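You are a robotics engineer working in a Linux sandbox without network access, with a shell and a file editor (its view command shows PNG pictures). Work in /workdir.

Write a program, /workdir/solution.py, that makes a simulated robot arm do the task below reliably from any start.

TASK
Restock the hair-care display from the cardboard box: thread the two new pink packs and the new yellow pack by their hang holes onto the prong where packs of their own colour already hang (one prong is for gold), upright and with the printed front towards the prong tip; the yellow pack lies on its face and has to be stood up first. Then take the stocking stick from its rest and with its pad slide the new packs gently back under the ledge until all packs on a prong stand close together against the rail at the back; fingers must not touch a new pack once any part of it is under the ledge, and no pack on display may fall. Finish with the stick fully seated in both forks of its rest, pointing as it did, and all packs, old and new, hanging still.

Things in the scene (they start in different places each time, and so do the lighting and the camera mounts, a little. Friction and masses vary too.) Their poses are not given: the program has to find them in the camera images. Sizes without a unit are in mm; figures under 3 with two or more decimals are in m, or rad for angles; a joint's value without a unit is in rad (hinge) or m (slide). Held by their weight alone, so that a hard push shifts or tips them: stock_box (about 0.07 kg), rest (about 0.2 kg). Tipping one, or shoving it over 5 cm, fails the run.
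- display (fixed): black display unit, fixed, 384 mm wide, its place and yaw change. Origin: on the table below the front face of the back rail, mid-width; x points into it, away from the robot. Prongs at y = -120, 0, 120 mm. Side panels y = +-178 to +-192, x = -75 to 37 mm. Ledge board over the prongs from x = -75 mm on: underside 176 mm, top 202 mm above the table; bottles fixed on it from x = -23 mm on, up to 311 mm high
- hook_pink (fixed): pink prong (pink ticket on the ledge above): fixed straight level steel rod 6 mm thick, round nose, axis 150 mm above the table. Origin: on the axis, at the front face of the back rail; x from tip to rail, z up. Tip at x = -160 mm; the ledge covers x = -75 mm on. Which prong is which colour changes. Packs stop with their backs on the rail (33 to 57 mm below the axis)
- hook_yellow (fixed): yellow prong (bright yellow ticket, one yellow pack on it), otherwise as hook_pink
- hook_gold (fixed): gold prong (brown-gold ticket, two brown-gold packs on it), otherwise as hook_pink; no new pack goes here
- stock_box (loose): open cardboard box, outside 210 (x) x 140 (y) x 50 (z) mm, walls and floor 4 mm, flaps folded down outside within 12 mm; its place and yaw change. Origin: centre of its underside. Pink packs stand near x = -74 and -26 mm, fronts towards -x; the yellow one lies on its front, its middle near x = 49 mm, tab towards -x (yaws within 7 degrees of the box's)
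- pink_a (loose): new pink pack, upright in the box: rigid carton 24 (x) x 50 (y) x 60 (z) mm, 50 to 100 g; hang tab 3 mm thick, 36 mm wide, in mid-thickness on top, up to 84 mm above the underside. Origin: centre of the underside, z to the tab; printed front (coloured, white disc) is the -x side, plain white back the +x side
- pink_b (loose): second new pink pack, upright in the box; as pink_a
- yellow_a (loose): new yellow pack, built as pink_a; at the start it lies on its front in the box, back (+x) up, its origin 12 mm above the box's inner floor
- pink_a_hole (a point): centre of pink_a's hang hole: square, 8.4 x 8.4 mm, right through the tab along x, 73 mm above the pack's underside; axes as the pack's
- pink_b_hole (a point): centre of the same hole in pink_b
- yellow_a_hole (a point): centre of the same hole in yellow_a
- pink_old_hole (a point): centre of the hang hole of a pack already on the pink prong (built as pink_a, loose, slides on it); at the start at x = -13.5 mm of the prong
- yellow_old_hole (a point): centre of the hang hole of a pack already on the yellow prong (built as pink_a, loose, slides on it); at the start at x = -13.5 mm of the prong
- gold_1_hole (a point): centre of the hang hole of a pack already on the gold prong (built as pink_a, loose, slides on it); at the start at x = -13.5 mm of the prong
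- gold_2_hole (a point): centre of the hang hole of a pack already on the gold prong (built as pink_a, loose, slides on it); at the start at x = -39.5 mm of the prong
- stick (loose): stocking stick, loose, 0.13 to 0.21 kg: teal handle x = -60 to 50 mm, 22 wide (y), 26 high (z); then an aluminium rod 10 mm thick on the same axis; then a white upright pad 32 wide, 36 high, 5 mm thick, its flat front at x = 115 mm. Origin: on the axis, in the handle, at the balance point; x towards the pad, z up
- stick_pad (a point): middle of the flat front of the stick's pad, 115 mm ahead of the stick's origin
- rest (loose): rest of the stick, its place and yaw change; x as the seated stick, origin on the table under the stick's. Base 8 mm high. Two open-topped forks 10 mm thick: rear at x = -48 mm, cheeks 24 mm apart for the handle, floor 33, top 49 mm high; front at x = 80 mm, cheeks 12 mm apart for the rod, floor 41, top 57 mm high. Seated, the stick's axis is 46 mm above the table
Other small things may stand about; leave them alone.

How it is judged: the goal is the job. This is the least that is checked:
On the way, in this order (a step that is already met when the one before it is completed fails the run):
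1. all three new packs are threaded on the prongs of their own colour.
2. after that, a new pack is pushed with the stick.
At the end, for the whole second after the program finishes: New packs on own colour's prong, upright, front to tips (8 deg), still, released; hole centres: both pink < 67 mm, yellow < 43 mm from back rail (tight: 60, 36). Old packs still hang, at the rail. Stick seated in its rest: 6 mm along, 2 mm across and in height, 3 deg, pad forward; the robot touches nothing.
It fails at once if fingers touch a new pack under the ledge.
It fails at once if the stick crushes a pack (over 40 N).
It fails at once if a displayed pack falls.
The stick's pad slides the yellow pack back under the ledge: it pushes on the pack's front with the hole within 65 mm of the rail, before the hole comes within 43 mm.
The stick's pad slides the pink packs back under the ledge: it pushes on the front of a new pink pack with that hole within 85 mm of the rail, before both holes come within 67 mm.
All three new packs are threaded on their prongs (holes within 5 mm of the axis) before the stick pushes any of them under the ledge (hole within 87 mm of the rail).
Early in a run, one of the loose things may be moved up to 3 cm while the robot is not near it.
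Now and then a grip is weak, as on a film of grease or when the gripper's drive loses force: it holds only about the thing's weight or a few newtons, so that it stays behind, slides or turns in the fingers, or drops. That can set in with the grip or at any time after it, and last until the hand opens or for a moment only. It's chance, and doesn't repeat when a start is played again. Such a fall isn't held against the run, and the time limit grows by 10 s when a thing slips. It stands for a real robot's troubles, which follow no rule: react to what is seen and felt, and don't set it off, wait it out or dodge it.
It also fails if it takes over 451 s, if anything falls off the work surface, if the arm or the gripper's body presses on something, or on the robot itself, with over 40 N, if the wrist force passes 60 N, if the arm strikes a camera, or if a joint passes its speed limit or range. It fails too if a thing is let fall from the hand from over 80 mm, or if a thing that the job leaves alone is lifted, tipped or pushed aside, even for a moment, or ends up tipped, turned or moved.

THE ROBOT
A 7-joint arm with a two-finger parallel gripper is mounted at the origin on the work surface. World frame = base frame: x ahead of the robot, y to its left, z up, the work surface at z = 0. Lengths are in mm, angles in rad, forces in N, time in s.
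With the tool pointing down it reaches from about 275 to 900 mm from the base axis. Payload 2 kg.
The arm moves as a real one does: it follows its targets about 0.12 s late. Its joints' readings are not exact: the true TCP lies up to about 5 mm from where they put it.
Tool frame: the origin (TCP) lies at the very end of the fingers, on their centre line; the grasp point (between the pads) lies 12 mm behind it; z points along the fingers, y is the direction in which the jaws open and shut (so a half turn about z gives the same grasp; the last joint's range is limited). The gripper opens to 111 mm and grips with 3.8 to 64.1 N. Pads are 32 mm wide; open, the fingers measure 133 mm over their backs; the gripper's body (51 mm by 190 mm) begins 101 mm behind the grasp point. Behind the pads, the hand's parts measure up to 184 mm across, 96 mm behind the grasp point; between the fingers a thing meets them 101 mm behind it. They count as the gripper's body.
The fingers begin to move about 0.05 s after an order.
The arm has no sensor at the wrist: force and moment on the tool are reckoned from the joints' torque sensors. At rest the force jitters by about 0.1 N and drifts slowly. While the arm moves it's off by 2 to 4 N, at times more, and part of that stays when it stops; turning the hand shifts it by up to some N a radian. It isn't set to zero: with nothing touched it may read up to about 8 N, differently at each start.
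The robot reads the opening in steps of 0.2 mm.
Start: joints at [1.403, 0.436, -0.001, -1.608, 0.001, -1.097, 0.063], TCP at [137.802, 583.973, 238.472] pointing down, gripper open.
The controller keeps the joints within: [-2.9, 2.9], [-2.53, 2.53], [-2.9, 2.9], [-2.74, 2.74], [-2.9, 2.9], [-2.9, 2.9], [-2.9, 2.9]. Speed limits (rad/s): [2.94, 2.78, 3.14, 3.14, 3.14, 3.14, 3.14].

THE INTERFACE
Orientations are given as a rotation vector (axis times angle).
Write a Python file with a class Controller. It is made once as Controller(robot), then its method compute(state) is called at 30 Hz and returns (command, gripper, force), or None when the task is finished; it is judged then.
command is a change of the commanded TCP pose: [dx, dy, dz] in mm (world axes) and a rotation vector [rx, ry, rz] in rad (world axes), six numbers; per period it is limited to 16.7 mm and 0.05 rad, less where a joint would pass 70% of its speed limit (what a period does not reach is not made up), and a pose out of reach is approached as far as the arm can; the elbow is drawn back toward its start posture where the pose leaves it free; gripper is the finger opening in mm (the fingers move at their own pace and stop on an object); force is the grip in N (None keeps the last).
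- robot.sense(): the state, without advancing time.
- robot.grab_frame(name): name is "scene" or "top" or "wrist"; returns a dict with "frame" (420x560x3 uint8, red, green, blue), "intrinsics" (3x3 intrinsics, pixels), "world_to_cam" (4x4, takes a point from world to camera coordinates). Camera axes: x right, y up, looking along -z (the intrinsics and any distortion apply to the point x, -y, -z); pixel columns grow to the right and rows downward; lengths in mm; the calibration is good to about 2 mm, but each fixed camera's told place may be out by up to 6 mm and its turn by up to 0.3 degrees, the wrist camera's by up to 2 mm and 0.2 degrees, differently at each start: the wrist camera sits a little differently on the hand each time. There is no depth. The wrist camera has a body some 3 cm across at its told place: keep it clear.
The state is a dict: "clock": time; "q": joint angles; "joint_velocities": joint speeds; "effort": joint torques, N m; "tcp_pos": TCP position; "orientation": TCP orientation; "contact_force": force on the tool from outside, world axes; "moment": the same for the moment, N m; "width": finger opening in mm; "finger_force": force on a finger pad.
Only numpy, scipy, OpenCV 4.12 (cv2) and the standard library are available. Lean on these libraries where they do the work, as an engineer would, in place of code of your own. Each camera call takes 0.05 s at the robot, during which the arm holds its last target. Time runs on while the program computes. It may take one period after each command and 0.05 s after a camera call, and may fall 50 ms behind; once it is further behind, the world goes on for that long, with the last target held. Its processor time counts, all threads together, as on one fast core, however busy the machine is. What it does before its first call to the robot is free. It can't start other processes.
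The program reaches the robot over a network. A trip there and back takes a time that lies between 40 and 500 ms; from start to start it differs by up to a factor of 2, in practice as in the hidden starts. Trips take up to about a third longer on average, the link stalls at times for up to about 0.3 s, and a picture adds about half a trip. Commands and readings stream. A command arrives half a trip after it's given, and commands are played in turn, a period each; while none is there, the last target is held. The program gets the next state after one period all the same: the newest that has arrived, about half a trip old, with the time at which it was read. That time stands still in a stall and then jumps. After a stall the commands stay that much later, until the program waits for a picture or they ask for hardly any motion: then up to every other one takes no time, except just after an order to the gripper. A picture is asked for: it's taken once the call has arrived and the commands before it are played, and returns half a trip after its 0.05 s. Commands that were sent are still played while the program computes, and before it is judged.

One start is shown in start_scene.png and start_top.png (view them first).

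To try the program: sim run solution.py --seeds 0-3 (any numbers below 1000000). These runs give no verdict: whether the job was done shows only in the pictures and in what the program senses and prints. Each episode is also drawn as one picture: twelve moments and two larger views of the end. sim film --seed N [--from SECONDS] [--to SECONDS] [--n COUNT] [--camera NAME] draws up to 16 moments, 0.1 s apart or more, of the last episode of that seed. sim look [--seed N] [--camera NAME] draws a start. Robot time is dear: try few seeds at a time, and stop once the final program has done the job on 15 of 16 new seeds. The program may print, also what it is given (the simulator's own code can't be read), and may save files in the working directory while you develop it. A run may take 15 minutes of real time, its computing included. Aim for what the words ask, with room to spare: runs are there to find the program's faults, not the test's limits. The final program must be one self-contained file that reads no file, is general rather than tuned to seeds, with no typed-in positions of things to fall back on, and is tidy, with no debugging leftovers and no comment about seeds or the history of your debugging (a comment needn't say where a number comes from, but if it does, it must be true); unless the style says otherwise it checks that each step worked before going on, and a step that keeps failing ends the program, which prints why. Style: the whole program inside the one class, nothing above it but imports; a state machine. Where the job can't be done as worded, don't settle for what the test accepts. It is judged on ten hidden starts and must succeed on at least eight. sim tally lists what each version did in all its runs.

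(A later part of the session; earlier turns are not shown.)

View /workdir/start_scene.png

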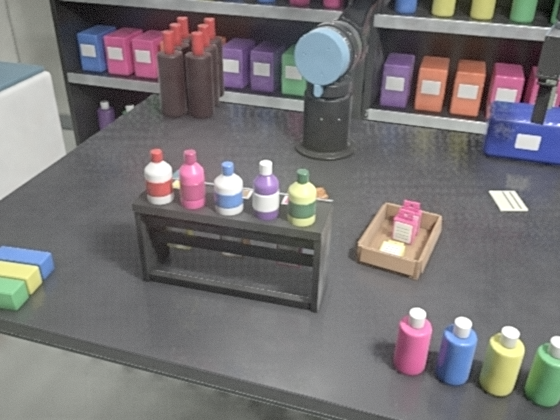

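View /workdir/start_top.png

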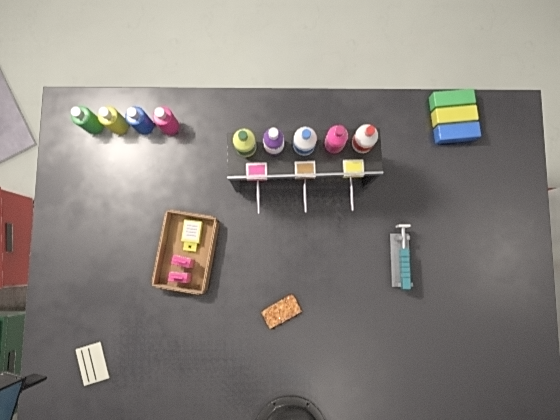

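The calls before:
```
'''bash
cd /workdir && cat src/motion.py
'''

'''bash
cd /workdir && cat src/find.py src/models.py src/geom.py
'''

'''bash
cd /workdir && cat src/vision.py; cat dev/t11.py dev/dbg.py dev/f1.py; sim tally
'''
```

```text

    # ------------------------------------------------------------------ motion

    def _down(self, x, y, z, yaw, tilt=0.0):
        """Tool pose pointing down, the camera on the side of the yaw, tilted towards that side."""
        return self._pose(x, y, z, yaw, -tilt, 180)

    def _measured(self):
        pose = np.eye(4)
        pose[:3, :3] = Rotation.from_rotvec(self.state["orientation"]).as_matrix()
        pose[:3, 3] = self.state["tcp_pos"]
        return pose

    def _path(self, start, goal, speed=280.0):
        """Tool poses, one per period, of a smooth straight move that never winds up the wrist."""
        ends = []
        for pose in (start, goal):
            yaw, pitch, roll = Rotation.from_matrix(pose[:3, :3] * (1, -1, -1)).as_euler("ZYX")
            bearing = np.arctan2(pose[1, 3], pose[0, 3])
            ends.append(np.r_[pose[:3, 3], bearing + (yaw - bearing + np.pi) % (2 * np.pi) - np.pi,
                              pitch, roll])
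        change = ends[1] - ends[0]
        distance = np.linalg.norm(change[:3])
        duration = max(1.875 * distance / speed, np.sqrt(distance / 140), 0.3,
                       np.linalg.norm(change[3:] * (1.7, 2.6, 2.6)) * max(1, 150 / speed))
        time = np.linspace(0, 1, int(duration * self.RATE) + 2)[1:, None]
        values = ends[0] + change * time ** 3 * (10 - 15 * time + 6 * time ** 2)
        poses = np.tile(np.eye(4), (len(time), 1, 1))
        poses[:, :3, :3] = Rotation.from_euler("ZYX", values[:, 3:]).as_matrix() * (1, -1, -1)
        poses[:, :3, 3] = values[:, :3]
        return poses

    def _step_to(self, pose):
        turn = cv2.Rodrigues(pose[:3, :3] @ self.command[:3, :3].T)[0].ravel()
        step = np.r_[pose[:3, 3] - self.command[:3, 3], turn]
        self.command = pose
        return step

    def _move(self, goal, speed=280.0):
        for pose in self._path(self.command, goal, speed):
            yield self._step_to(pose)

    def _pause(self, seconds):
        end = self.state["clock"] + seconds
        while self.state["clock"] < end:
            yield np.zeros(6)

    def _settle(self):
        """Wait until the arm has arrived and is still; if it fell short, carry on from there."""
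        end = self.state["clock"] + 2.0
        while self.state["clock"] < end:
            yield np.zeros(6)
            distance, angle = self._difference(self._measured(), self.command)
            if distance < 2 and angle < 0.4 and np.abs(self.state["joint_velocities"]).max() < 0.012:
                return
        self.command, self.looks = self._measured(), 0

    def _mean_force(self, count):
        return np.mean([state["contact_force"] for state in list(self.history)[-count:]], 0)

    def _feel(self, shift, speed, limit):
        """Move straight, from standstill, until a force opposes or the load is lost; returns if so."""
        tare, start = self._mean_force(5), self.command
        length = np.linalg.norm(shift)
        ramp = np.minimum(np.arange(1, length / speed * self.RATE + 8) / 6, 1)
        shares = np.cumsum(np.minimum(ramp, ramp[::-1]))
        shares, waited = iter(shares / shares[-1]), None
        while waited is None or self.state["clock"] < waited:
            share = next(shares, None)
            if share is None and waited is None:
                waited = self.state["clock"] + 0.9
            yield np.zeros(6) if share is None else self._step_to(self._shifted(start, share * shift))
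            if (tare - self._mean_force(2)) @ shift / length > limit or not self._holding():
                reached = (self._measured() - start)[:3, 3] @ shift / length ** 2
                stop = self._shifted(start, reached * shift)
                for pose in np.linspace(self.command, stop, 4)[1:]:
                    yield self._step_to(pose)
                yield from self._pause(0.7)
                return True
        return False

    def _jaws(self, opening, force=None):
        """Order the fingers and wait until they have got there or stopped on something."""
        before, end = self.state["width"], self.state["clock"] + 2.5
        self.opening, self.force = opening, force or self.force
        while self.state["clock"] < end:
            yield np.zeros(6)
            first, last = self.history[0], self.state
            stopped = abs(first["width"] - last["width"]) < 0.3 and last["clock"] > first["clock"] + 0.15
            if abs(last["width"] - opening) < 1 or (stopped and abs(last["width"] - before) > 2):
                return

    def _look(self):
        """A wrist picture with the arm at rest, where on average it is at the commanded pose."""
        yield from self._settle()
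        view = self._view(self.robot.grab_frame("wrist"), self.state["width"])
        self.looks += 1
        self.command = self._shifted(self.command, (view["tool"] - self.command)[:3, 3] / self.looks)
        yield np.zeros(6)
        return view

    # ------------------------------------------------------------------ planning

    def _kinematics(self, joints):
        """Tool position, orientation and Jacobian (in m and rad)."""
        turn, place, origins, axes = np.eye(3), np.zeros(3), [], []
        for axis, link, angle in zip(self.AXES, self.LINKS, joints):
            origins.append(place)
            axes.append(turn @ axis)
            turn = turn @ cv2.Rodrigues(axis * angle)[0]
            place = place + turn @ link
        jacobian = np.vstack([np.cross(axes, place - origins).T / 1000, np.transpose(axes)])
        return place, turn * (-1, -1, 1), jacobian

    def _follow(self, waypoints, start=None, joints=None):
        """The joints after these moves as the arm's controller would make them; None near a limit."""
        if start is None:
            start, joints = self.command, np.array(self.state["q"])
        allowed, stride = np.maximum(self.JOINT_RANGE, np.abs(joints) + 0.03), 3
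        for before, goal in zip([start, *waypoints], waypoints):
            for pose in [*self._path(before, goal)[::stride], goal, goal]:
                place, turn, jacobian = self._kinematics(joints)
                error = np.r_[(pose[:3, 3] - place) / 1000, cv2.Rodrigues(pose[:3, :3] @ turn.T)[0].ravel()]
                inverse = jacobian.T @ np.linalg.inv(jacobian @ jacobian.T + 1e-4 * np.eye(6))
                pull = stride * self.POSTURE_PULL * (self.start_joints - joints)
                step = pull + inverse @ (error - jacobian @ pull)
                joints = joints + step
                stretched = joints[3] > -0.4
                if stretched or (np.abs(joints) > allowed).any() or np.abs(step).max() > self.JOINT_STEP * stride:
                    return None
        return joints

    def _obstacles(self):
        things = [(self.display, self.display_model), (self.box, self.box_model),
                  (self.rest, self.rest_model), (self.stick, self.stick_model)]
        things += [(pose, self.pack_model) for poses in (*self.loose.values(), *self.hung.values())
                   for pose in poses]
        table_and_base = self._blocks((-1500, 1500, -1500, 1500, -200, -8), (-120, 120, -120, 120, 0, 400))
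        return np.concatenate([table_and_base, self.clutter, self.stick_zone[:int(self.rest is None)],
                               *[pose @ model["bulk"] for pose, model in things if pose is not None]])

    def _load(self):
        """Blocks of the hand and of what it holds, in the tool frame."""
        if self.held is None:
            return self._hand(self.opening)
        return np.concatenate([self._hand(self.held["width"]), self.held["pose"] @ self.held["model"]["bulk"]])

    def _clearance(self, start, goal, load, obstacles):
        distance, angle = self._difference(start, goal)
        path = self._path(start, goal)
        picks = np.linspace(0, len(path) - 1, int(distance / 10 + angle / 3) + 2).astype(int)
        return min(self._gap(pose @ load, obstacles) for pose in path[picks])

    def _route(self, start, goal, load, obstacles):
        """Waypoints of a clear way to a goal: straight, over the things, or in front of the display."""
        def aside(pose, height, front):
            depth = self._apply(np.linalg.inv(self.display), pose[:3, 3])[0]
            return self._shifted(pose, self.display[:3, 0] * min(front - depth, 0)
                                 + (0, 0, max(height - pose[2, 3], 0)))

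        needed = min(8.0, *(self._gap(pose @ load, obstacles) - 1 for pose in (start, goal)))
        ways = [[goal]] + [[aside(start, *detour), aside(goal, *detour), goal]
                           for detour in ((150, 999), (0, -250), (170, -270), (230, 999), (240, -330))]
        for way in ways:
            way = [pose for before, pose in zip([start, *way], way)
                   if pose is goal or not np.allclose(before, pose, atol=0.01)]
            if all(self._clearance(a, b, load, obstacles) > needed for a, b in zip([start, *way], way)):
                return way
        return None

    def _way_to(self, goal):
        way = self._route(self.command, goal, self._load(), self._obstacles())
        return way if way and self._follow(way) is not None else None

    def _travel(self, goal):
        way = self._way_to(goal)
        if way is None:
            way = self._way_to(self._down(*self._apply(self.display, (-300, 0, 190)), self._yaw(self.display)))
            for pose in way or []:
                yield from self._move(pose)
            yield from self._settle()
            way = self._way_to(goal)
        if way is None:
            raise self.Trouble("no clear way to where the hand must go", None)
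        for pose in way:
            yield from self._move(pose)

    def _look_at(self, point, yaw, distance, stagger=0.0):
        """Two wrist pictures of a point, from left and right and, by the stagger, from beyond it.

        Returns none if the point cannot be got into view.
        """
        self.opening = self.WIDE_OPEN
        load, obstacles = self._load(), self._obstacles()
        sight = -self.mount[:3, 2] + 0.07 * self.mount[:3, 1]
        for tilt, farther in itertools.product((0, 25, 40), (0, 60)):
            pose = self._down(0, 0, 0, yaw, tilt)
            pose[:3, 3] = point - pose[:3, :3] @ (self.mount[:3, 3] + (distance + farther) * sight)
            poses = [pose @ self._pose(0, 35), pose @ self._pose(stagger, -33)]
            poses.sort(key=lambda pose: self._difference(pose, self.command)[0])
            eyes = [self._apply(pose, self.mount[:3, 3]) for pose in poses]
            ledge = self.display @ self._blocks((-80, 37, -192, 192, 176, 205))
            if (self._clearance(*poses, load, obstacles) > 10
                    and not any(self._hidden(point[None] + (0, 0, 22), eye, ledge)[0] for eye in eyes) and self._way_to(poses[0])):
                yield from self._travel(poses[0])
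                first = yield from self._look()
                yield from self._move(poses[1])
                return [first, (yield from self._look())]
        return []

    def _exit(self, model, pose, grasp, width, obstacles):
        """For a grasp: the best pose to come from and leave to, and the hand's least clearance."""
        tool, hand = pose @ grasp, self._hand(width + 22)
        floor = min(self._corners(pose @ block)[:, 2].min() for block in model["bulk"])
        height = min(self._corners(tool @ block)[:, 2].min() for block in hand) - floor
        if height < 2.5 or tool[2, 2] > -0.45 or self._gap(tool @ hand, obstacles) < 3:
            return None, -1
        thing = np.linalg.inv(grasp) @ model["bulk"]
        for shift in ((0, 0, 75), -70 * tool[:3, 2], (0, 0, 25) - 90 * self.display[:3, 0]):
            outside = self._shifted(tool, shift)
            gap = self._clearance(tool, outside, hand, obstacles)
            if gap > 3 and self._gap(outside @ thing, obstacles) > min(4, self._gap(tool @ thing, obstacles)):
                return outside, gap
        return None, -1

    def _grasps(self, model, pose, options, obstacles):
        """Of options (cost, grasp, width) those that work, best first.

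        Yields the grasp, its width, the approach pose and the joints on coming back to that pose.
        """
        clear = []
        for cost, grasp, width in options:
            outside, gap = self._exit(model, pose, grasp, width, obstacles)
            if outside is not None:
                clear.append((cost + 3 * max(0, 9 - gap), grasp, width, outside))
        for _, grasp, width, outside in sorted(clear, key=lambda item: item[0]):
            way = self._route(self.command, outside, self._hand(width + 22), obstacles)
            joints = self._follow([*way, pose @ grasp, outside]) if way else None
            if joints is not None:
                yield grasp, width, outside, joints

    def _grasp_at(self, x, y, z, yaw, tilt):
        """Tool pose in a thing's frame with the middle of the pads at a point."""
        return self._down(x, y, z, yaw, tilt) @ self._pose(z=12)

    def _places(self, pose, upright, obstacles):
        """Free places for a pack, the nearest and best turned first: upright with its front to the
        robot, or on the face it lies on with its tab to the robot, ready to be stood up."""
        spots = [self._apply(self.display, (x, y, 0)) for x in (-235, -285, -345) for y in (-130, -65, 0, 65, 130)]
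        if upright and sum(map(len, self.loose.values())) >= len(self.to_hang) - 1:
            spots += [self._apply(self.box, (x, 0, 0)) for x in (-30, 10, 50)]
        lowest = np.abs(pose[2, :2]).argmax()
        side = np.sign(pose[2, lowest])
        lying = self._pose(z=12, pitch=-90 * side) if lowest == 0 else self._pose(z=25, yaw=-90 * side, roll=90 * side)
        attitude = np.eye(4) if upright else self._shifted(lying, (30, 0, 0))
        room = self._blocks((-22, 22, -48, 48, 0, 130) if upright else (-56, 36, -48, 48, 0, 60))
        places = []
        for spot, turn in itertools.product(spots, (0, -20, 20, -50, 50, -85, 85, -120, 120)[:9 if upright else 3]):
            bearing = np.degrees(np.arctan2(spot[1], spot[0]))
            place = self._pose(*spot[:2], self._floor(spot), bearing * (0.5 if upright else 1) + turn)
            if self._gap(place @ room, obstacles[1:]) > 5 and (upright or np.hypot(*spot[:2]) > 470):
                places.append((abs(turn) + np.linalg.norm((place - pose)[:2, 3]) / 5, place @ attitude))
        return [place for _, place in sorted(places, key=lambda item: item[0])]

    def _can_put(self, place, grasp, width, obstacles):
        """Whether a pack held in this grasp can be put at a place and let go."""
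        tool, hand = place @ grasp, self._hand(width + 22)
        wrist = self._apply(tool, -self.LINKS[5]) - (0, 0, self.LINKS[0, 2])
        return (tool[2, 2] < -0.45 and 270 < np.linalg.norm(wrist) < 900 and self._gap(tool @ hand, obstacles) > 7
                and self._clearance(tool, self._shifted(tool, (0, 0, 75)), hand, obstacles) > 7)

    def _plan_pack_grasp(self, pose):
        """A grasp to thread the pack with, else one to stand it up with, else one to move it into the open.

        Returns the grasp, its width, the approach pose and the place to put the pack (or None).
        """
        obstacles = self._obstacles()
        ready = [(tilt + (x + 4) / 2, self._grasp_at(x, 0, 42, 0, tilt), 50)
                 for tilt in (0, 10, 20) for x in (-4, 0, 4)]
        for grasp, width, outside, _ in self._grasps(self.pack_model, pose, ready, obstacles):
            return grasp, width, outside, None

        for upright, tilts in ((True, (0, 25, 40, 50, 58)), (False, (60, 75, 90, 110, 130))):
            options = []
            for (yaw, width), tilt, sign, shift in itertools.product(
                    ((0, 50), (180, 50), (90, 24), (270, 24)), tilts, (1, -1), (0, 6, 12)):
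                grasp = self._grasp_at(*-sign * shift * self._pose(yaw=yaw)[:2, 0], 40 if upright else 32, yaw, sign * tilt)
                lean = np.degrees(np.arccos(np.clip(-(pose @ grasp)[2, 2], -1, 1)))
                options.append((shift + (upright * tilt ** 2 + 1.4 * lean ** 2) / 50 + (width < 50) * 10, grasp, width))
            places = self._places(pose, upright, obstacles)
            grasps = self._grasps(self.pack_model, pose, options, obstacles)
            for grasp, width, outside, joints in itertools.islice(grasps, 5):
                load = np.concatenate([self._hand(width), np.linalg.inv(grasp) @ self.pack_model["bulk"]])
                free = (place for place in places if self._can_put(place, grasp, width, obstacles))
                for place in itertools.islice(free, 12):
                    above = self._shifted(place @ grasp, (0, 0, 60))
                    way = self._route(outside, above, load, obstacles)
                    next_look = self._down(*place[:2, 3], 150, np.degrees(np.arctan2(place[1, 3], place[0, 3])))
                    after = self._follow([*way, place @ grasp, above, next_look], outside, joints) if way else None
                    if after is not None and after[5] < 0:      # and the wrist has not flipped over
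                        return grasp, width, outside, place
        raise self.Trouble("the pack lies where it cannot be grasped", "find_pack")
```

```text

    # ------------------------------------------------------------------ finding things

    def _blobs(self, view, colour, height, least):
        """Centres of the patches of a colour, taken to lie at a height, the largest first."""
        mask = np.uint8(self._tint(view, colour) * view["open"] > 0.5)
        mask = cv2.morphologyEx(mask, cv2.MORPH_CLOSE, np.ones((3, 3), np.uint8))
        _, _, stats, centres = cv2.connectedComponentsWithStats(mask)
        order = [i for i in np.argsort(-stats[:, 4]) if i and stats[i, 4] >= least]
        return list(self._lift(view, centres[order], height))

    def _in_work_area(self, point):
        depth = self._apply(np.linalg.inv(self.display), point)[0]
        return depth < -20 and 230 < np.hypot(*point[:2]) < 820 and point[0] > 0

    def _without_display(self, view):
        """The view with the ledge and the packs on the prongs left out."""
        view = {**view, "open": view["open"].copy()}
        hung = [pose @ self._blocks((-17, 17, -30, 30, -5, 89))[0]
                for poses in self.hung.values() for pose in poses]
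        self._blank(view, [*(self.display @ self._blocks(
            (-82, 37, -192, 192, 176, 206), (-25, 37, -192, 192, 202, 311), (-54, 0, -150, 150, 74, 160))), *hung])
        return view

    def _resting(self, model, attitudes, point, floor, step):
        """Poses over a point, at every yaw, with these (pitch, roll) and the lowest corner on a floor."""
        poses = []
        corners = np.vstack([self._corners(block) for block in model["bulk"]])
        for (pitch, roll), yaw in itertools.product(attitudes, range(0, 360, step)):
            pose = self._pose(0, 0, 0, yaw, pitch, roll)
            middle = self._apply(pose, model["middle"])
            poses.append(self._shifted(pose, (*(point - middle)[:2], floor - self._apply(pose, corners)[:, 2].min())))
        return poses

    def _best_pose(self, model, poses, views, colour, reach, tilt):
        """The best of many guesses, refined with this leeway of tilt: (quality, pose)."""
        results = []
        for _, pose in self._slide(model, poses, views, colour, reach, 0.4)[:8]:
            pose, support = self._fit(model, pose, views, (10, 10, 3 + tilt / 2, tilt, tilt, 15), colour, (10, 7, 5, 3, 2))
            results.append(((self._match(model, pose, views, colour) + support) / 2, pose))
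        return max(results, key=lambda item: item[0])

    def _floor(self, point):
        inside = (np.abs(self._apply(np.linalg.inv(self.box), point)[:2]) < (105, 70)).all()
        return 4.0 if inside else 0.0

    def _recognise(self, model, views, colour, seed, stages, least):
        """Try (attitudes, floor, leeway of tilt) in turn until one explains the pictures well."""
        best, pose = least, None
        for attitudes, floor, tilt in stages:
            guesses = self._resting(model, attitudes, seed, floor, model["yaw_step"])
            quality, found = self._best_pose(model, guesses, views, colour, 44, tilt)
            if quality > best:
                best, pose = quality + 0.04, found
            if quality > 0.72:
                break
        return pose

    def _find_packs(self, views, colour, near, least):
        """Poses of the loose packs of a colour near a point, however they stand, lie or lean."""
        flat = [(0, 0), (-90, 0), (90, 0), (0, 90), (0, -90)]
        leaning = [(pitch, 0) for pitch in (-110, -70, -45, -20, 20, 45, 70, 110)]
        leaning += [(0, roll) for roll in (-65, -25, 25, 65)]
        views = [self._without_display(view) for view in views]
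        found = []
        while len(found) < self.to_hang.count(colour):
            seeds = [point for point in self._blobs(views[0], colour, 35, 350) if self._in_work_area(point)]
            if not seeds:
                break
            seed = min(seeds, key=lambda point: np.linalg.norm(point - near))
            floor = self._floor(seed)
            stages = [(flat, floor, 0.25)]
            if np.linalg.norm(seed - near) < 80:
                stages += [(leaning, floor, 10), (flat, floor + self.PACK_THICKNESS, 3)]
            pose = self._recognise(self.pack_model, views, colour, seed, stages, least)
            if pose is None:
                break
            found.append(pose)
            for view in views:
                self._blank(view, pose @ self._blocks((-14, 14, -27, 27, -2, 62), (-4, 4, -20, 20, 60, 86)))
        return found

    def _find_stick(self, views):
        """Pose of the stick, in its rest or fallen on the table; None if it is not seen."""
        seeds = [point for point in self._blobs(views[0], "teal", 35, 500) if self._in_work_area(point)]
        if not seeds:
            return None
        askew = [(pitch, roll) for pitch in (-14, 0, 14) for roll in (0, 90)]
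        return self._recognise(self.stick_model, views, "teal", seeds[0], [
            ([(0, 0)], self.SEAT_HEIGHT - 18, 0.3), ([(-1.7, 0), (-1.7, 90)], 0, 0.5), (askew, 15, 8), (askew, 40, 8)], 0.55)

    def _track_box(self, views, reach, turns, scale):
        guesses = [self.box @ self._pose(yaw=turn) for turn in turns]
        score, pose = self._slide(self.box_model, guesses, views, "warm", reach, scale)[0]
        if score > 0.3:
            self.box, _ = self._fit(self.box_model, pose, views, (8, 8, 2, 0.2, 0.2, 4), "warm", (8, 6, 5))
        return score

    def _track_rest(self, views, screens, guess):
        """Refine the rest's pose; it is kept as guessed if its edges are not seen."""
        pose, support = self._fit(self.rest_model, guess, views, (3, 3, 2, 0.3, 0.3, 2), None,
                                  (7, 4, 3, 2), screens)
        self.rest = pose if support > 0.35 else guess

    def _hung_blocks(self):
        return np.reshape([pose @ self.pack_model["solids"] for poses in self.hung.values()
                           for pose in poses], (-1, 4, 4))

    def _holding(self):
        return abs(self.state["width"] - self.held["width"]) < 4

    def _in_hand(self, view):
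        """Where the held thing is in the tool frame now; None if it cannot be made out."""
        model, colour, before = self.held["model"], self.held["colour"], self.held["pose"]
        screens = np.linalg.inv(view["tool"]) @ self._hung_blocks()
        views = [self._from_hand({**view, "open": view["open"].copy()})]
        self._blank(views[0], screens)
        pose, support = self._fit(model, before, views, (1, 0.5, 0.7, 0.3, 1, 0.3), None, (3, 2), screens)
        if support > 0.8:
            return pose
        results = [(support + self._match(model, pose, views, colour) + 0.12, pose)]
        pivot = self._pose(z=-12)
        guesses = [pivot @ self._pose(pitch=turn) @ np.linalg.inv(pivot) @ before for turn in range(-60, 61, 4)]
        for _, guess in self._slide(model, guesses, views, colour, 30, 0.4, axes=(0, 2))[:8]:
            pose, support = self._fit(model, guess, views, (6, 0.5, 6, 0.3, 4, 0.3), colour, (8, 5, 4, 3, 2), screens)
            if not len(screens) or self._gap(pose @ model["solids"], screens) > -6:
                results.append((support + self._match(model, pose, views, colour), pose))
        quality, pose = max(results, key=lambda item: item[0])
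        return pose if quality > 1.0 else None

    def _slip(self, pose, point):
        """How far a point of the held thing has moved in the plane of the pads, plus its turn."""
        if pose is None:
            return np.inf
        before = self.held["pose"]
        shift = (self._apply(pose, point) - self._apply(before, point))[[0, 2]]
        turn = Rotation.from_matrix(pose[:3, :3] @ before[:3, :3].T).as_rotvec(degrees=True)[1]
        return max(np.linalg.norm(shift), abs(turn) * 0.7)

    # ------------------------------------------------------------------ models of the things

    def _model(self, painted=(), plain=(), prints=(), outlines=(), rods=(), unseen=(),
               rounding=(), piece=8.0):
        """A shape to fit to pictures.

        painted / plain: extents of blocks with / without the thing's own colour.
        prints: (polygon, face normal, coloured) drawn on the faces; outlines: (polygon, normal).
        rods: (x0, x1, y, z, radius). unseen: extents that only count as obstacles.
        rounding: the radius of the edges of the first blocks.
        Every edge is cut into pieces: centre, half length, the normals of the two faces that
        meet in it, the direction in which the colour ends there (or zero), and its radius.
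        """
        edges = []

        def add(start, end, normal_a, normal_b, outward, radius=0.0):
            count = max(1, round(np.linalg.norm(end - start) / piece))
            for share in (np.arange(count) + 0.5) / count:
                edges.append([start + share * (end - start), 0.35 * (end - start) / count,
                              normal_a, normal_b, outward, [radius, 0, 0]])

        unit = np.eye(3)
        solids = self._blocks(*painted, *plain)
        cores = solids.copy()
        for index, (core, radius) in enumerate(itertools.zip_longest(cores, rounding, fillvalue=0)):
            core -= np.diag([radius] * 3 + [0])
            for axis, side_a, side_b in itertools.product(range(3), (-1, 1), (-1, 1)):
                a, b = side_a * unit[axis - 1], side_b * unit[axis - 2]
                add(*self._apply(core, [a + b - unit[axis], a + b + unit[axis]]), a, b,
                    (a + b) * (index < len(painted)), radius)
        for polygon, normal, coloured in [*prints, *[(*outline, None) for outline in outlines]]:
            for start, end in zip(polygon, np.roll(polygon, 1, 0)):
                outward = np.cross(end - start, normal)
                outward *= np.sign(outward @ (start - polygon.mean(0))) / np.linalg.norm(outward)
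                add(start, end, normal, normal, outward * {True: 1, False: -1, None: 0}[coloured])
        for x0, x1, y, z, radius in rods:
            add(np.array([x0, y, z], float), np.array([x1, y, z], float), *np.zeros((3, 3)), radius)
        bars = [(x0, x1, y - r, y + r, z - r, z + r) for x0, x1, y, z, r in rods]
        edges = np.array(edges)
        return {"edges": edges, "painted": solids[:len(painted)], "solids": cores, "prints": prints,
                "bulk": self._blocks(*painted, *plain, *bars, *unseen),
                "middle": solids[0, :3, 3] if len(solids) else edges[:, 0].mean(0)}

    def _build_models(self):
        forward, up = np.array([1.0, 0, 0]), np.array([0, 0, 1.0])

        def upright(x, half_width, z0, z1):
            return np.array([(x, -half_width, z0), (x, half_width, z0),
                             (x, half_width, z1), (x, -half_width, z1)], float)

        def level(x0, x1, y, half_width, z):
            return np.array([(x0, y - half_width, z), (x0, y + half_width, z),
                             (x1, y + half_width, z), (x1, y - half_width, z)], float)

        turn = np.linspace(0, 2 * np.pi, 16, endpoint=False)
        disc = np.c_[np.full(16, -12.3), 15.2 * np.cos(turn), 24 + 15.2 * np.sin(turn)]
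        self.pack_model = self._model(
            painted=[(-12, 12, -25, 25, 0, 60), (-1.45, 1.45, -17.9, 17.9, 60, 83.9)],
            prints=[(upright(12.3, 21.05, 4, 54), forward, False), (disc, -forward, False)],
            outlines=[(upright(side * 1.5, 4.2, 68.8, 77.2), side * forward) for side in (-1, 1)],
            rounding=[1.1], piece=6.0)
        self.stick_model = self._model(
            painted=[(-60, 50, -11, 11, -13, 13)], plain=[(110, 115, -16, 16, -18, 18)],
            rods=[(53, 106, 0, 0, 5)], rounding=[3.0, 0.8])
        self.pack_model["yaw_step"], self.stick_model["yaw_step"] = 15, 8
        self.rest_model = self._model(plain=[
            (-58, 95, -26, 26, 0, 8),
            (-53, -43, 12, 20, 8, 49), (-53, -43, -20, -12, 8, 49), (-53, -43, -12, 12, 8, 33),
            (75, 85, 6, 14, 8, 57), (75, 85, -14, -6, 8, 57), (75, 85, -6, 6, 8, 41)])
        self.box_model = self._model(painted=[(-108, 108, -73, 73, 0, 49)], piece=20.0)
        self.box_model["bulk"] = self._blocks((-114, -101, -79, 79, 0, 50), (101, 114, -79, 79, 0, 50),
                                              (-114, 114, -79, -66, 0, 50), (-114, 114, 66, 79, 0, 50))
        self.prong_models = {y: self._model(rods=[(self.TIP + 4, -80, y, self.PRONG_HEIGHT, 3)])
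                             for y in self.PRONGS}
        self.outline_model = self._model(painted=[
            (-77, -71, -192, 192, 201, 202), *[(self.TIP, -80, y - 3, y + 3, 150, 151) for y in self.PRONGS]])
        self.display_model = self._model(
            prints=[(level(-69.5, -43.6, y, 21, 200.5), up, True) for y in self.PRONGS],
            outlines=[(level(-72, -39.6, y, 25, 200.3), up) for y in self.PRONGS],
            rods=[(self.TIP + 4, -80, y, self.PRONG_HEIGHT, 3) for y in self.PRONGS],
            unseen=[(-80, 37, -192, 192, 176, 205), (-23, 37, -192, 192, 202, 311),
                    (-75, 37, -192, -178, 0, 176), (-75, 37, 178, 192, 0, 176),
                    (-52, 37, -192, 192, 0, 176),
                    *[(self.TIP, 0, y - 3, y + 3, 147, 153) for y in self.PRONGS]])

    def _hand(self, opening):
        """Blocks of fingers, body, wrist and camera in the tool frame."""
        half = opening / 2
        x, y, z = self.mount[:3, 3]
        return self._blocks((-16, 16, half, half + 11, -110, 0), (-16, 16, -half - 11, -half, -110, 0),
                            (-26, 26, -95, 95, -205, -108), (-50, 50, -70, 70, -400, -205),
                            (x - 17, x + 17, y - 17, y + 17, z - 17, z + 17))

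    # ------------------------------------------------------------------ geometry
    # Poses are 4x4 matrices. A block is the 4x4 matrix that maps the cube [-1, 1]^3 onto it.

    @staticmethod
    def _pose(x=0.0, y=0.0, z=0.0, yaw=0.0, pitch=0.0, roll=0.0):
        """Pose from a position and z-y-x angles in degrees."""
        pose = np.eye(4)
        pose[:3, :3] = Rotation.from_euler("ZYX", [yaw, pitch, roll], degrees=True).as_matrix()
        pose[:3, 3] = x, y, z
        return pose

    @staticmethod
    def _shifted(pose, shift):
        moved = pose.copy()
        moved[:3, 3] += shift
        return moved

    @staticmethod
    def _apply(pose, points):
        return np.asarray(points, float) @ pose[:3, :3].T + pose[:3, 3]

    @staticmethod
    def _yaw(pose):
        return np.degrees(np.arctan2(pose[1, 0], pose[0, 0]))

    @staticmethod
    def _difference(a, b):
        """Distance (mm) and angle (degrees) between two poses."""
        turn = Rotation.from_matrix(a[:3, :3].T @ b[:3, :3]).magnitude()
        return np.linalg.norm(a[:3, 3] - b[:3, 3]), np.degrees(turn)

    @staticmethod
    def _blocks(*extents):
        """Blocks from (x0, x1, y0, y1, z0, z1) extents."""
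        ends = np.array(extents, float).reshape(-1, 3, 2)
        blocks = np.tile(np.eye(4), (len(ends), 1, 1))
        blocks[:, :3, :3] *= np.abs(ends[:, :, 1:] - ends[:, :, :1]) / 2
        blocks[:, :3, 3] = ends.mean(2)
        return blocks

    def _corners(self, block):
        return self._apply(block, list(itertools.product((-1, 1), repeat=3)))

    @staticmethod
    def _gap(first, second):
        """Least clearance between two sets of blocks (separating axes); negative if they overlap."""
        a, b = np.broadcast_arrays(first[:, None], second[None])
        sides = np.concatenate([a[..., :3, :3], b[..., :3, :3]], -1).swapaxes(-1, -2)
        crossed = np.cross(sides[..., :3, None, :], sides[..., None, 3:, :])
        axes = np.concatenate([sides, crossed.reshape(*a.shape[:2], 9, 3)], -2)
        axes = axes / (np.linalg.norm(axes, axis=-1, keepdims=True) + 1e-6)
        apart = np.abs(axes @ (a - b)[..., :3, 3:])[..., 0]
        return (apart - np.abs(axes @ sides.swapaxes(-1, -2)).sum(-1)).max(-1).min()

    def _hidden(self, points, eye, blocks):
        """Which points have one of the blocks between them and the eye."""
        to_cube = np.linalg.inv(blocks)
        rays = eye - points
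        starts = points + 1.2 * rays / np.linalg.norm(rays, axis=1, keepdims=True)
        origin = starts @ to_cube[:, :3, :3].swapaxes(1, 2) + to_cube[:, None, :3, 3]
        heading = rays @ to_cube[:, :3, :3].swapaxes(1, 2) + 1e-9
        near, far = (-1 - origin) / heading, (1 - origin) / heading
        enter, leave = np.minimum(near, far).max(2), np.maximum(near, far).min(2)
        return (np.maximum(enter, 0) < np.minimum(leave, 1)).any(0)
```

```text

    # ------------------------------------------------------------------ vision

    def _view(self, shot, opening=None):
        """A picture with its projection; with the finger opening, that of the wrist camera."""
        to_camera = np.diag([1.0, -1, -1, 1]) @ shot["world_to_cam"]
        camera = np.linalg.inv(shot["world_to_cam"])
        image = np.asarray(shot["frame"], np.float32)
        view = {"image": image, "hsv": cv2.cvtColor(image / 255, cv2.COLOR_RGB2HSV), "tints": {},
                "matrix": shot["intrinsics"] @ to_camera[:3], "eye": camera[:3, 3],
                "open": np.ones(image.shape[:2], np.float32), "hand": np.zeros((0, 4, 4))}
        if opening is not None:
            view["tool"] = camera @ np.linalg.inv(self.mount)
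            parts = self._hand(opening + 2)[:3]
            parts[2] = self._blocks((-29, 29, -95, 95, -150, -108))[0]
            view["hand"] = view["tool"] @ parts
            self._blank(view, view["hand"])
        return view

    def _blank(self, view, blocks):
        """Leave the pixels of these blocks out of colour comparisons."""
        for block in blocks:
            self._fill(view["open"], self._project(view, self._corners(block)), 0)

    def _from_hand(self, view):
        """The same view with the tool frame for its world."""
        back = np.linalg.inv(view["tool"])
        return {**view, "matrix": view["matrix"] @ view["tool"], "eye": self.mount[:3, 3],
                "hand": back @ view["hand"], "tool": np.eye(4)}

    @staticmethod
    def _project(view, points):
        pixels = points @ view["matrix"][:, :3].T + view["matrix"][:, 3]
        return pixels[..., :2] / np.maximum(pixels[..., 2:], 5.0)

    @staticmethod
    def _lift(view, pixels, height):
        """Where the rays through pixels meet a level plane."""
        rays = np.c_[pixels, np.ones(len(pixels))] @ np.linalg.inv(view["matrix"][:, :3]).T
        return view["eye"] + rays * (height - view["eye"][2]) / rays[:, 2:]

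    @staticmethod
    def _fill(image, pixels, value):
        cv2.fillConvexPoly(image, cv2.convexHull(np.int32(np.round(pixels * 16))), value, shift=4)

    def _tint(self, view, colour):
        """Per pixel, from 0 to 1, how much it has this colour."""
        if colour not in view["tints"]:
            hue, saturation, value = cv2.split(view["hsv"])
            centre, spread, least = self.COLOURS[colour]
            off = np.abs((hue - centre + 180) % 360 - 180)
            view["tints"][colour] = (np.clip((spread - off) / 6 + 0.5, 0, 1)
                                     * np.clip((saturation - least) / 0.14, 0, 1)
                                     * np.clip((value - 0.08) / 0.08, 0, 1))
        return view["tints"][colour]

    def _template(self, model, pose, view, scale):
        """Weights, + where the thing's colour belongs and - where not, and their top left pixel."""
        shapes = [(self._corners(pose @ block), 1) for block in model["painted"]]
        eye = self._apply(np.linalg.inv(pose), view["eye"])
        shapes += [(self._apply(pose, polygon), 1 if coloured else 2)
                   for polygon, normal, coloured in model["prints"] if (eye - polygon[0]) @ normal > 0]
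        shapes = [((self._project(view, points) + 0.5) * scale - 0.5, label) for points, label in shapes]
        every = np.clip(np.vstack([pixels for pixels, _ in shapes]), -600 * scale, 1200 * scale)
        rim = max(2, round(6 * scale))
        corner = np.floor(every.min(0)).astype(int) - rim
        labels = np.zeros((np.ceil(every.max(0)).astype(int) + rim + 1 - corner)[::-1], np.uint8)
        for pixels, label in shapes:
            self._fill(labels, pixels - corner, label)
        inside = labels > 0
        ring = cv2.dilate(np.uint8(inside), np.ones((2 * rim + 1,) * 2, np.uint8)) > inside
        weights = (labels == 1) * 1.0 - (labels == 2)
        return np.float32(0.65 * weights / inside.sum() - 0.35 * ring / ring.sum()), corner

    def _evidence(self, view, colour, scale):
        signed = (2 * self._tint(view, colour) - 1) * view["open"]
        return cv2.resize(signed, None, fx=scale, fy=scale, interpolation=cv2.INTER_AREA)

    @staticmethod
    def _window(image, corner, size):
        """A cut-out that is zero beyond the image's border."""
        move = np.float32([[1, 0, -corner[0]], [0, 1, -corner[1]]])
        return cv2.warpAffine(image, move, tuple(map(int, size)), flags=cv2.INTER_NEAREST)

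    def _match(self, model, pose, views, colour):
        """Agreement, at most 1, of the thing at this pose with the colours seen."""
        total = seen = 0.0
        for view in views:
            weights, corner = self._template(model, pose, view, 1.0)
            size = weights.shape[::-1]
            signed = self._window((2 * self._tint(view, colour) - 1) * view["open"], corner, size)
            total += (weights * signed).sum()
            seen += (np.abs(weights) * self._window(view["open"], corner, size)).sum()
        return total / max(seen, 0.4 * len(views))

    def _slide(self, model, poses, views, colour, reach, scale, axes=(0, 1)):
        """Slide each pose in a plane to where the colours agree best: (score, pose), best first."""
        evidence = [self._evidence(view, colour, scale) for view in views]
        steps = np.arange(-reach, reach + 1, max(2.0, reach / 100))
        shifts = np.zeros((len(steps), len(steps), 3))
        shifts[..., axes[0]], shifts[..., axes[1]] = np.meshgrid(steps, steps)
        found = []
        for pose in poses:
            middle, total = self._apply(pose, model["middle"]), 0
            for view, signed in zip(views, evidence):
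                weights, corner = self._template(model, pose, view, scale)
                moves = scale * (self._project(view, middle + shifts) - self._project(view, middle))
                margin = int(min(np.abs(moves).max(), 560 * scale)) + 2
                area = self._window(signed, corner - margin, np.add(weights.shape[::-1], 2 * margin))
                response = cv2.matchTemplate(area, weights, cv2.TM_CCORR)
                total = total + cv2.remap(response, np.float32(moves + margin), None, cv2.INTER_LINEAR)
            _, score, _, (column, row) = cv2.minMaxLoc(total)
            found.append((score / len(views), self._shifted(pose, shifts[row, column])))
        return sorted(found, key=lambda item: -item[0])

    def _find_edges(self, model, pose, view, radius, colour, screens):
        """Look across each visible piece of edge for its image, within a radius in pixels.

        With a colour only the colour's borders are sought, else any step in the picture.
        Returns the model points, image normals, places along them, weights and the number sought.
        """
        centre, half, normal_a, normal_b, outward, bend = model["edges"].swapaxes(0, 1)
        sight = self._apply(np.linalg.inv(pose), view["eye"]) - centre
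        sight /= np.linalg.norm(sight, axis=1, keepdims=True)
        back, front = np.sort([(normal_a * sight).sum(1), (normal_b * sight).sum(1)], 0)
        rod, flat = ~normal_a.any(1), (normal_a * normal_b).sum(1) > 0.5
        contour = (front > 0.02) & (back < 0.02)
        side = np.cross(half, sight)
        side *= bend[:, :1] / (np.linalg.norm(side, axis=1, keepdims=True) + 1e-9)
        centre = centre + side * np.sign((side * (normal_a + normal_b)).sum(1, keepdims=True))
        wanted = contour | (flat & (front > 0.15))
        if colour:
            wanted &= outward.any(1)
        else:
            wanted |= (back > 0.08) & ~flat & (bend[:, 0] == 0)
        points = self._apply(pose, centre)
        pixel = self._project(view, points)
        along = self._project(view, self._apply(pose, centre + half)) - pixel
        length = np.linalg.norm(along, axis=1)
        wanted |= rod & (colour is None)
        wanted &= (length > 0.6) & (pixel > 4).all(1) & (pixel < (555, 415)).all(1)
        wanted &= ~self._hidden(points, view["eye"], np.concatenate(
            [pose @ model["solids"], view["hand"], screens]))
        if not wanted.any():
            return np.zeros((0, 3)), np.zeros((0, 2)), np.zeros(0), np.zeros(0), 0
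        centre, outward, side, rod, pixel, along, length = (
            item[wanted] for item in (centre, outward, side, rod, pixel, along, length))
        normal = along[:, ::-1] * (1, -1) / length[:, None]

        def across(offset):
            return ((self._project(view, self._apply(pose, centre + offset)) - pixel) * normal).sum(1)

        normal *= np.where(across(outward) < 0, -1, 1)[:, None]
        offsets = np.arange(-radius - 0.5, radius + 0.6, 0.5)
        image = self._tint(view, colour)[..., None] * 255 if colour else view["image"]

        def profile(shift):
            grid = (pixel[:, None, None] + np.linspace(-1, 1, 5)[:, None] * along[:, None, None]
                    + (offsets + shift[:, None])[..., None, None] * normal[:, None, None])
            values = cv2.remap(image, np.float32(grid.reshape(len(pixel), -1, 2)), None,
                               cv2.INTER_LINEAR, borderMode=cv2.BORDER_REPLICATE)
            return values.reshape(*grid.shape[:3], -1).mean(2)

        def step(shift):
            change = profile(shift - 0.75) - profile(shift + 0.75)
            return np.maximum(change[..., 0], 0) if colour else np.sqrt((change ** 2).mean(2))

        width = np.abs(across(side)) * rod
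        strength = step(width)
        if rod.any():
            paired = 2 / (1 / (strength + 2) + 1 / (step(-width) + 2))
            beyond = np.maximum(step(width + 2.5), step(-width - 2.5))
            strength = np.where(rod[:, None], np.maximum(paired - 0.7 * beyond, 0), strength)
        inner = strength[:, 1:-1]
        peaks = inner * (inner >= strength[:, :-2]) * (inner > strength[:, 2:])
        best = (peaks * np.exp(-0.5 * (offsets[1:-1] / radius / 0.7) ** 2)).argmax(1)
        rows = np.arange(len(best))
        left, top, right = (strength[rows, best + k] for k in range(3))
        place = offsets[best + 1] + 0.25 * (left - right) / np.minimum(left - 2 * top + right, -1e-6)
        good = peaks[rows, best] > (30 if colour else 5)
        weight = np.minimum(top / (100 if colour else 20), 1) ** 0.5
        return (centre[good], normal[good], ((pixel * normal).sum(1) + place)[good], weight[good],
                len(good))

    def _fit(self, model, start, views, leeway, colour=None, radii=(3, 2, 2), screens=(), prior=None):
        """Refine a pose on the edges seen; returns it and the share of edges that lie on it.

        leeway: how far it is expected from the prior, mm along and degrees about the views' axes.
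        """
        prior = start if prior is None else prior
        leeway = np.r_[leeway[:3], np.radians(leeway[3:])]
        screens = np.reshape(screens, (-1, 4, 4))
        pivot = self._apply(prior, model["middle"])

        def moved(change):
            motion = np.eye(4)
            motion[:3, :3] = cv2.Rodrigues(change[3:6] * leeway[3:])[0]
            motion[:3, 3] = pivot + change[:3] * leeway[:3] - motion[:3, :3] @ pivot
            return motion @ prior

        def misses(pose):
            return np.concatenate([(self._project(view, self._apply(pose, points)) * normal).sum(1) - place
                                   for view, (points, normal, place, _, _) in zip(views, edges)])

        def residuals(change):
            miss = (misses(moved(change)) + change[6] * bleed) / tolerance
            return np.r_[0.7 * weights * np.sign(miss) * np.sqrt(np.log1p(miss ** 2)), change]

        change = np.r_[self._apply(start, model["middle"]) - pivot,
                       Rotation.from_matrix(start[:3, :3] @ prior[:3, :3].T).as_rotvec()] / leeway
        change = np.r_[change, 0]
        for radius in radii:
            border = colour if radius > 4 else None
            bleed = 1.5 if border else 0.0    # pixels by which a colour may over- or undershoot its edges
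            edges = [self._find_edges(model, moved(change), view, radius, border, screens)
                     for view in views]
            weights = np.concatenate([found[3] for found in edges])
            if len(weights) < 6:
                return moved(change), 0.0
            tolerance = radius / 4
            change = least_squares(residuals, change, method="lm", xtol=1e-3, ftol=1e-4, max_nfev=80).x
        pose = moved(change)
        return pose, (np.abs(misses(pose)) < 1).sum() / sum(found[4] for found in edges)
from show import *
import collections
rng=np.random.default_rng(int(sys.argv[1]));res=collections.Counter();T=[]
for trial in range(int(sys.argv[2])):
    c=Controller(None);c.mount=pickle.load(open('log/62134.pkl','rb'))['mount'] if trial==0 else mount;mount=c.mount
    c.display=c._pose(rng.uniform(720,750),rng.uniform(-30,35),0,rng.uniform(-5,5));c.box=c._pose(rng.uniform(490,525),rng.uniform(285,340),0,rng.uniform(-12,12))
    c.stick=c._pose(rng.uniform(435,490),rng.uniform(-315,-265),46,rng.uniform(-12,12));c.stick_zone=c.stick@c._blocks((-72,127,-36,36,-46,26))
    c.clutter=c._blocks((275,385,-25,85,0,40));c.start_joints=np.array([1.403,.436,0,-1.608,0,-1.097,.063])
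    c.command=c._down(137.8,584,238.5,76.7);c.state={'q':c.start_joints}
    inbox=rng.random()<.25
    c.to_hang=['yellow'] if inbox or rng.random()<.4 else ['pink','pink','yellow']
    c.near_prong={'pink':c.display};c.prong_of={'pink':rng.choice([-120,0,120])}
    if len(c.to_hang)==1: c.hung['pink']=[c._hanging('pink',-111),c._hanging('pink',-135)]
    att=[(0,0),(-90,0),(90,0),(0,90),(0,-90)][rng.integers(5)]
    while 1:
        xy=c._apply(c.box,(rng.uniform(-70,70),rng.uniform(-40,40),0)) if inbox else c._apply(c.display,(rng.uniform(-290,-110),rng.uniform(-190,220),0))
        P=c._resting(c.pack_model,[att],xy,c._floor(xy),5)[rng.integers(72)]
        if c._gap(P@c.pack_model['bulk'],c._obstacles())>0: break
    P0=P;steps=0;out='ok'
    while 1:
        b=np.degrees(np.arctan2(P[1,3],P[0,3]));look=c._down(*P[:2,3],215,b)
        q=c._follow([c._down(480,150,220,10),look],c._down(137.8,584,238.5,76.7),c.start_joints);c.state={'q':q};c.command=look
        t=time.time()
        try: g,w,o,pl=c._plan_pack_grasp(P)
        except c.Trouble: out='fail';T.append(time.time()-t);break
        T.append(time.time()-t)
        if pl is None: break
        P=pl;steps+=1
        if steps>3: out='loop';break
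    res['box' if inbox else 'table',out,steps]+=1
    if out!='ok': print(out,steps,att,'box' if inbox else 'table',c._apply(np.linalg.inv(c.box if inbox else c.display)@P0,c.pack_model['middle']),'tab',P0[:3,2],'x',P0[:3,0])
print(sorted(res.items()),np.percentile(T,[50,90,100]))


_Base = Controller
import pickle, time, os, traceback
class _Rob:
    def __init__(s, r, c): s.r=r; s.c=c
    def sense(s): return s.r.sense()
    def grab_frame(s, n):
        f=s.r.grab_frame(n); c=s.c
        c.pics.append(dict(cam=n,f=f,st=c.state,name=c.cur,held=None if c.held is None else {k:v for k,v in c.held.items() if k!='model'}))
        return f
def _p6(T): return np.r_[T[:3,3],Rotation.from_matrix(T[:3,:3]).as_euler('ZYX',degrees=True)].round(2)
class Controller(_Base):
    def __init__(s, robot):
        import warnings; warnings.simplefilter('ignore')
        np.set_printoptions(precision=2,suppress=True,linewidth=200)
        s.pics=[]; s.log=[]; s.cur=''; s.fits=[]; s.txt=[]
        _Base.__init__(s,_Rob(robot,s))
        for n in dir(_Base):
            if n.startswith('_state_'):
                def w(f=getattr(s,n),n=n):
                    s.cur=n[7:]; s.say('==',n[7:],np.array(s.state['q']))
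                    try: return (yield from f())
                    except s.Trouble as t:
                        s.say('!!!!',t.args); raise
                setattr(s,n,w)
        s.mname={id(getattr(s,n)):n[:-6] for n in dir(s) if n.endswith('_model') and n!='_model'}
    def say(s,*a): s.txt.append('%.1f '%s.state['clock']+' '.join(map(str,a)))
    def _fit(s,model,start,views,leeway,*a,**k):
        r=_Base._fit(s,model,start,views,leeway,*a,**k)
        import sys; fn=sys._getframe(1).f_code.co_name
        nm=s.mname.get(id(model),'prong')
        s.fits.append((len(s.pics)-1,fn,nm,r[0],r[1],np.allclose(views[0].get('tool',0),np.eye(4))))
        if fn not in('_best_pose','_in_hand'): s.say('  fit',len(s.pics)-1,fn,nm,_p6(r[0]),'sup %.2f'%r[1],*(['hole',s._apply(r[0],s.HOLE)] if nm=='pack' else []))
        return r
    def _best_pose(s,model,*a):
        t=time.process_time();r=_Base._best_pose(s,model,*a); s.say('  best',len(s.pics)-1,a[2],'%.2f'%r[0],_p6(r[1]),'cpu %.2f'%(time.process_time()-t))
        s.fits.append((len(s.pics)-1,'BEST',s.mname[id(model)],r[1],r[0],False)); return r
    def _in_hand(s,view):
        n=len(s.fits);r=_Base._in_hand(s,view);sup=s.fits[n][4];k=len(s.fits)-n;del s.fits[n:]
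        if r is not None: s.fits.append((len(s.pics)-1,'_in_hand',s.mname[id(s.held['model'])],r,sup,True))
        s.say('  hand',len(s.pics)-1,None if r is None else _p6(r),'sup0 %.2f'%sup,k,'slip %.1f'%s._slip(r,s.HOLE if s.held['colour']!='teal' else (0,0,0)),'ff %.1f'%s.state['finger_force']); return r
    def _jaws(s,opening,force=None):
        if s.cur=='release' and s.DROP:
            a=yield from s._look(); d=s.lastheld
        yield from _Base._jaws(s,opening,force)
        if s.cur=='release' and s.DROP:
            yield from s._pause(1.0); b=yield from s._look()
            pa,_=_Base._fit(s,s.pack_model,a['tool']@d,[a],(.01,1,3,.01,.01,.01),None,(3,2,2),s._hung_blocks())
            tab=s._model(plain=[(-1.5,1.5,-18,18,66,84)],piece=4); 
            pa,_=_Base._fit(s,tab,a['tool']@d,[a],(.01,1,3,.01,.01,.01),None,(3,2,2))
            pb,_=_Base._fit(s,tab,pa,[b],(.01,1,3,.01,.01,.01),None,(3,2,2))
            s.say('  DROP %.2f (0.4 if perfect)'%(pa-pb)[2,3])
    DROP=False
    def _feel(s,shift,speed,limit):
        i=len(s.log);t=s._mean_force(5);p=s.command[:3,3]
        r=yield from _Base._feel(s,shift,speed,limit)
        u=shift/np.linalg.norm(shift);F=np.array([l[0]['contact_force'] for l in s.log[i:]])-t
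        s.say('  feel',shift,r,'went %.1f'%((s.command[:3,3]-p)@u),'peak %.1f'%(-F@u).max(),'absmax',np.abs(F).max(0)); return r
    def _plan_pack_grasp(s,pose):
        t=time.process_time();r=_Base._plan_pack_grasp(s,pose); s.say('  plan',_p6(r[0]),r[1],None if r[3] is None else _p6(r[3]),'cpu %.2f'%(time.process_time()-t)); return r
    FAULTS={}
    def inject(s,st,r):
        if not hasattr(s,'faults') and len(s.pics)>1:
            s.faults=[list(f) for f in s.FAULTS.get(s.tag(),s.FAULTS.get('*',[]))]; s.until=0; s.t0={}
        if not hasattr(s,'faults'): return r
        key=(s.cur,len(s.to_hang)); s.t0.setdefault(key,st['clock'])
        for f in s.faults:
            if tuple(f[:2])==key and st['clock']-s.t0[key]>=f[2] and s.held is not None:
                s.faults.remove(f); s.until=f[3]; s.ow=s.held['width']+(f[4] if len(f)>4 else 3); s.say('#### FAULT',f); print('fault',f,round(st['clock'],1)); break
        if s.until>0:
            s.until-=1; return (r[0],s.ow,r[2])
        return r
    def tag(s): return '%05d'%(abs(s.pics[1]['f']['world_to_cam'][:3,3].sum())*1000%100000)
    def compute(s,st):
        s.log.append((st,s.command,s.cur,s.opening))
        if s.held is not None: s.lastheld=s.held['pose']
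        try: r=_Base.compute(s,st)
        except Exception: traceback.print_exc(); s.say(traceback.format_exc()); print(traceback.format_exc()); r=None
        if r is not None: r=s.inject(st,r)
        if r is None or (st['clock']>445 and not hasattr(s,'saved')):
            s.saved=1
            tag=s.tag()
            print('log',tag)
            open(f'/workdir/log/{tag}.txt','w').write('\n'.join(s.txt)+'\n')
            for p in s.pics: p['f']=dict(p['f'],frame=cv2.imencode('.png',p['f']['frame'],[cv2.IMWRITE_PNG_COMPRESSION,1])[1] if p['f']['frame'].ndim==3 else p['f']['frame'])
            pickle.dump(dict(log=s.log,pics=s.pics,fits=s.fits,mount=s.mount,display=s.display),open(f'/workdir/log/{tag}.pkl','wb'))
        return r
Controller.DROP=True
Controller.FAULTS={
'62134':[('carry',3,1.3,12),('push',0,1.6,12)],
'03354':[('carry',2,3.2,12),('push',0,7.0,12)],
'73371':[('stand_up',1,3.0,12),('seat',0,1.8,12)],
'72617':[('carry',3,4.0,3,0.6),('thread',1,0.8,12)],
}
version 1, dev/p0.py: 1 runs, on seeds 0; peak wrist force 1 N, highest fall 0 mm, largest shift of a thing to be left alone 0 mm
version 2, dev/_p1.py: 1 runs, on seeds 0; peak wrist force 2 N, highest fall 0 mm, largest shift of a thing to be left alone 0 mm
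version 3, dev/_p2.py: 1 runs, on seeds 0; peak wrist force 22 N, highest fall 0 mm, largest shift of a thing to be left alone 0 mm
version 4, dev/run.py: 1 runs, on seeds 0; peak wrist force 38 N, highest fall 0 mm, largest shift of a thing to be left alone 0 mm
version 5, dev/run.py: 1 runs, on seeds 0; peak wrist force 17 N, highest fall 0 mm, largest shift of a thing to be left alone 0 mm
version 6, dev/run.py: 4 runs, on seeds 1-4; peak wrist force 18 N, highest fall 0 mm, largest shift of a thing to be left alone 0 mm
version 7, dev/run.py: 4 runs, on seeds 1,5-7; peak wrist force 10 N, highest fall 0 mm, largest shift of a thing to be left alone 0 mm
version 8, dev/runf.py: 4 runs, on seeds 0,2-4; peak wrist force 30 N, highest fall 60 mm, largest shift of a thing to be left alone 3 mm
The program as it stands hasn't run.
```

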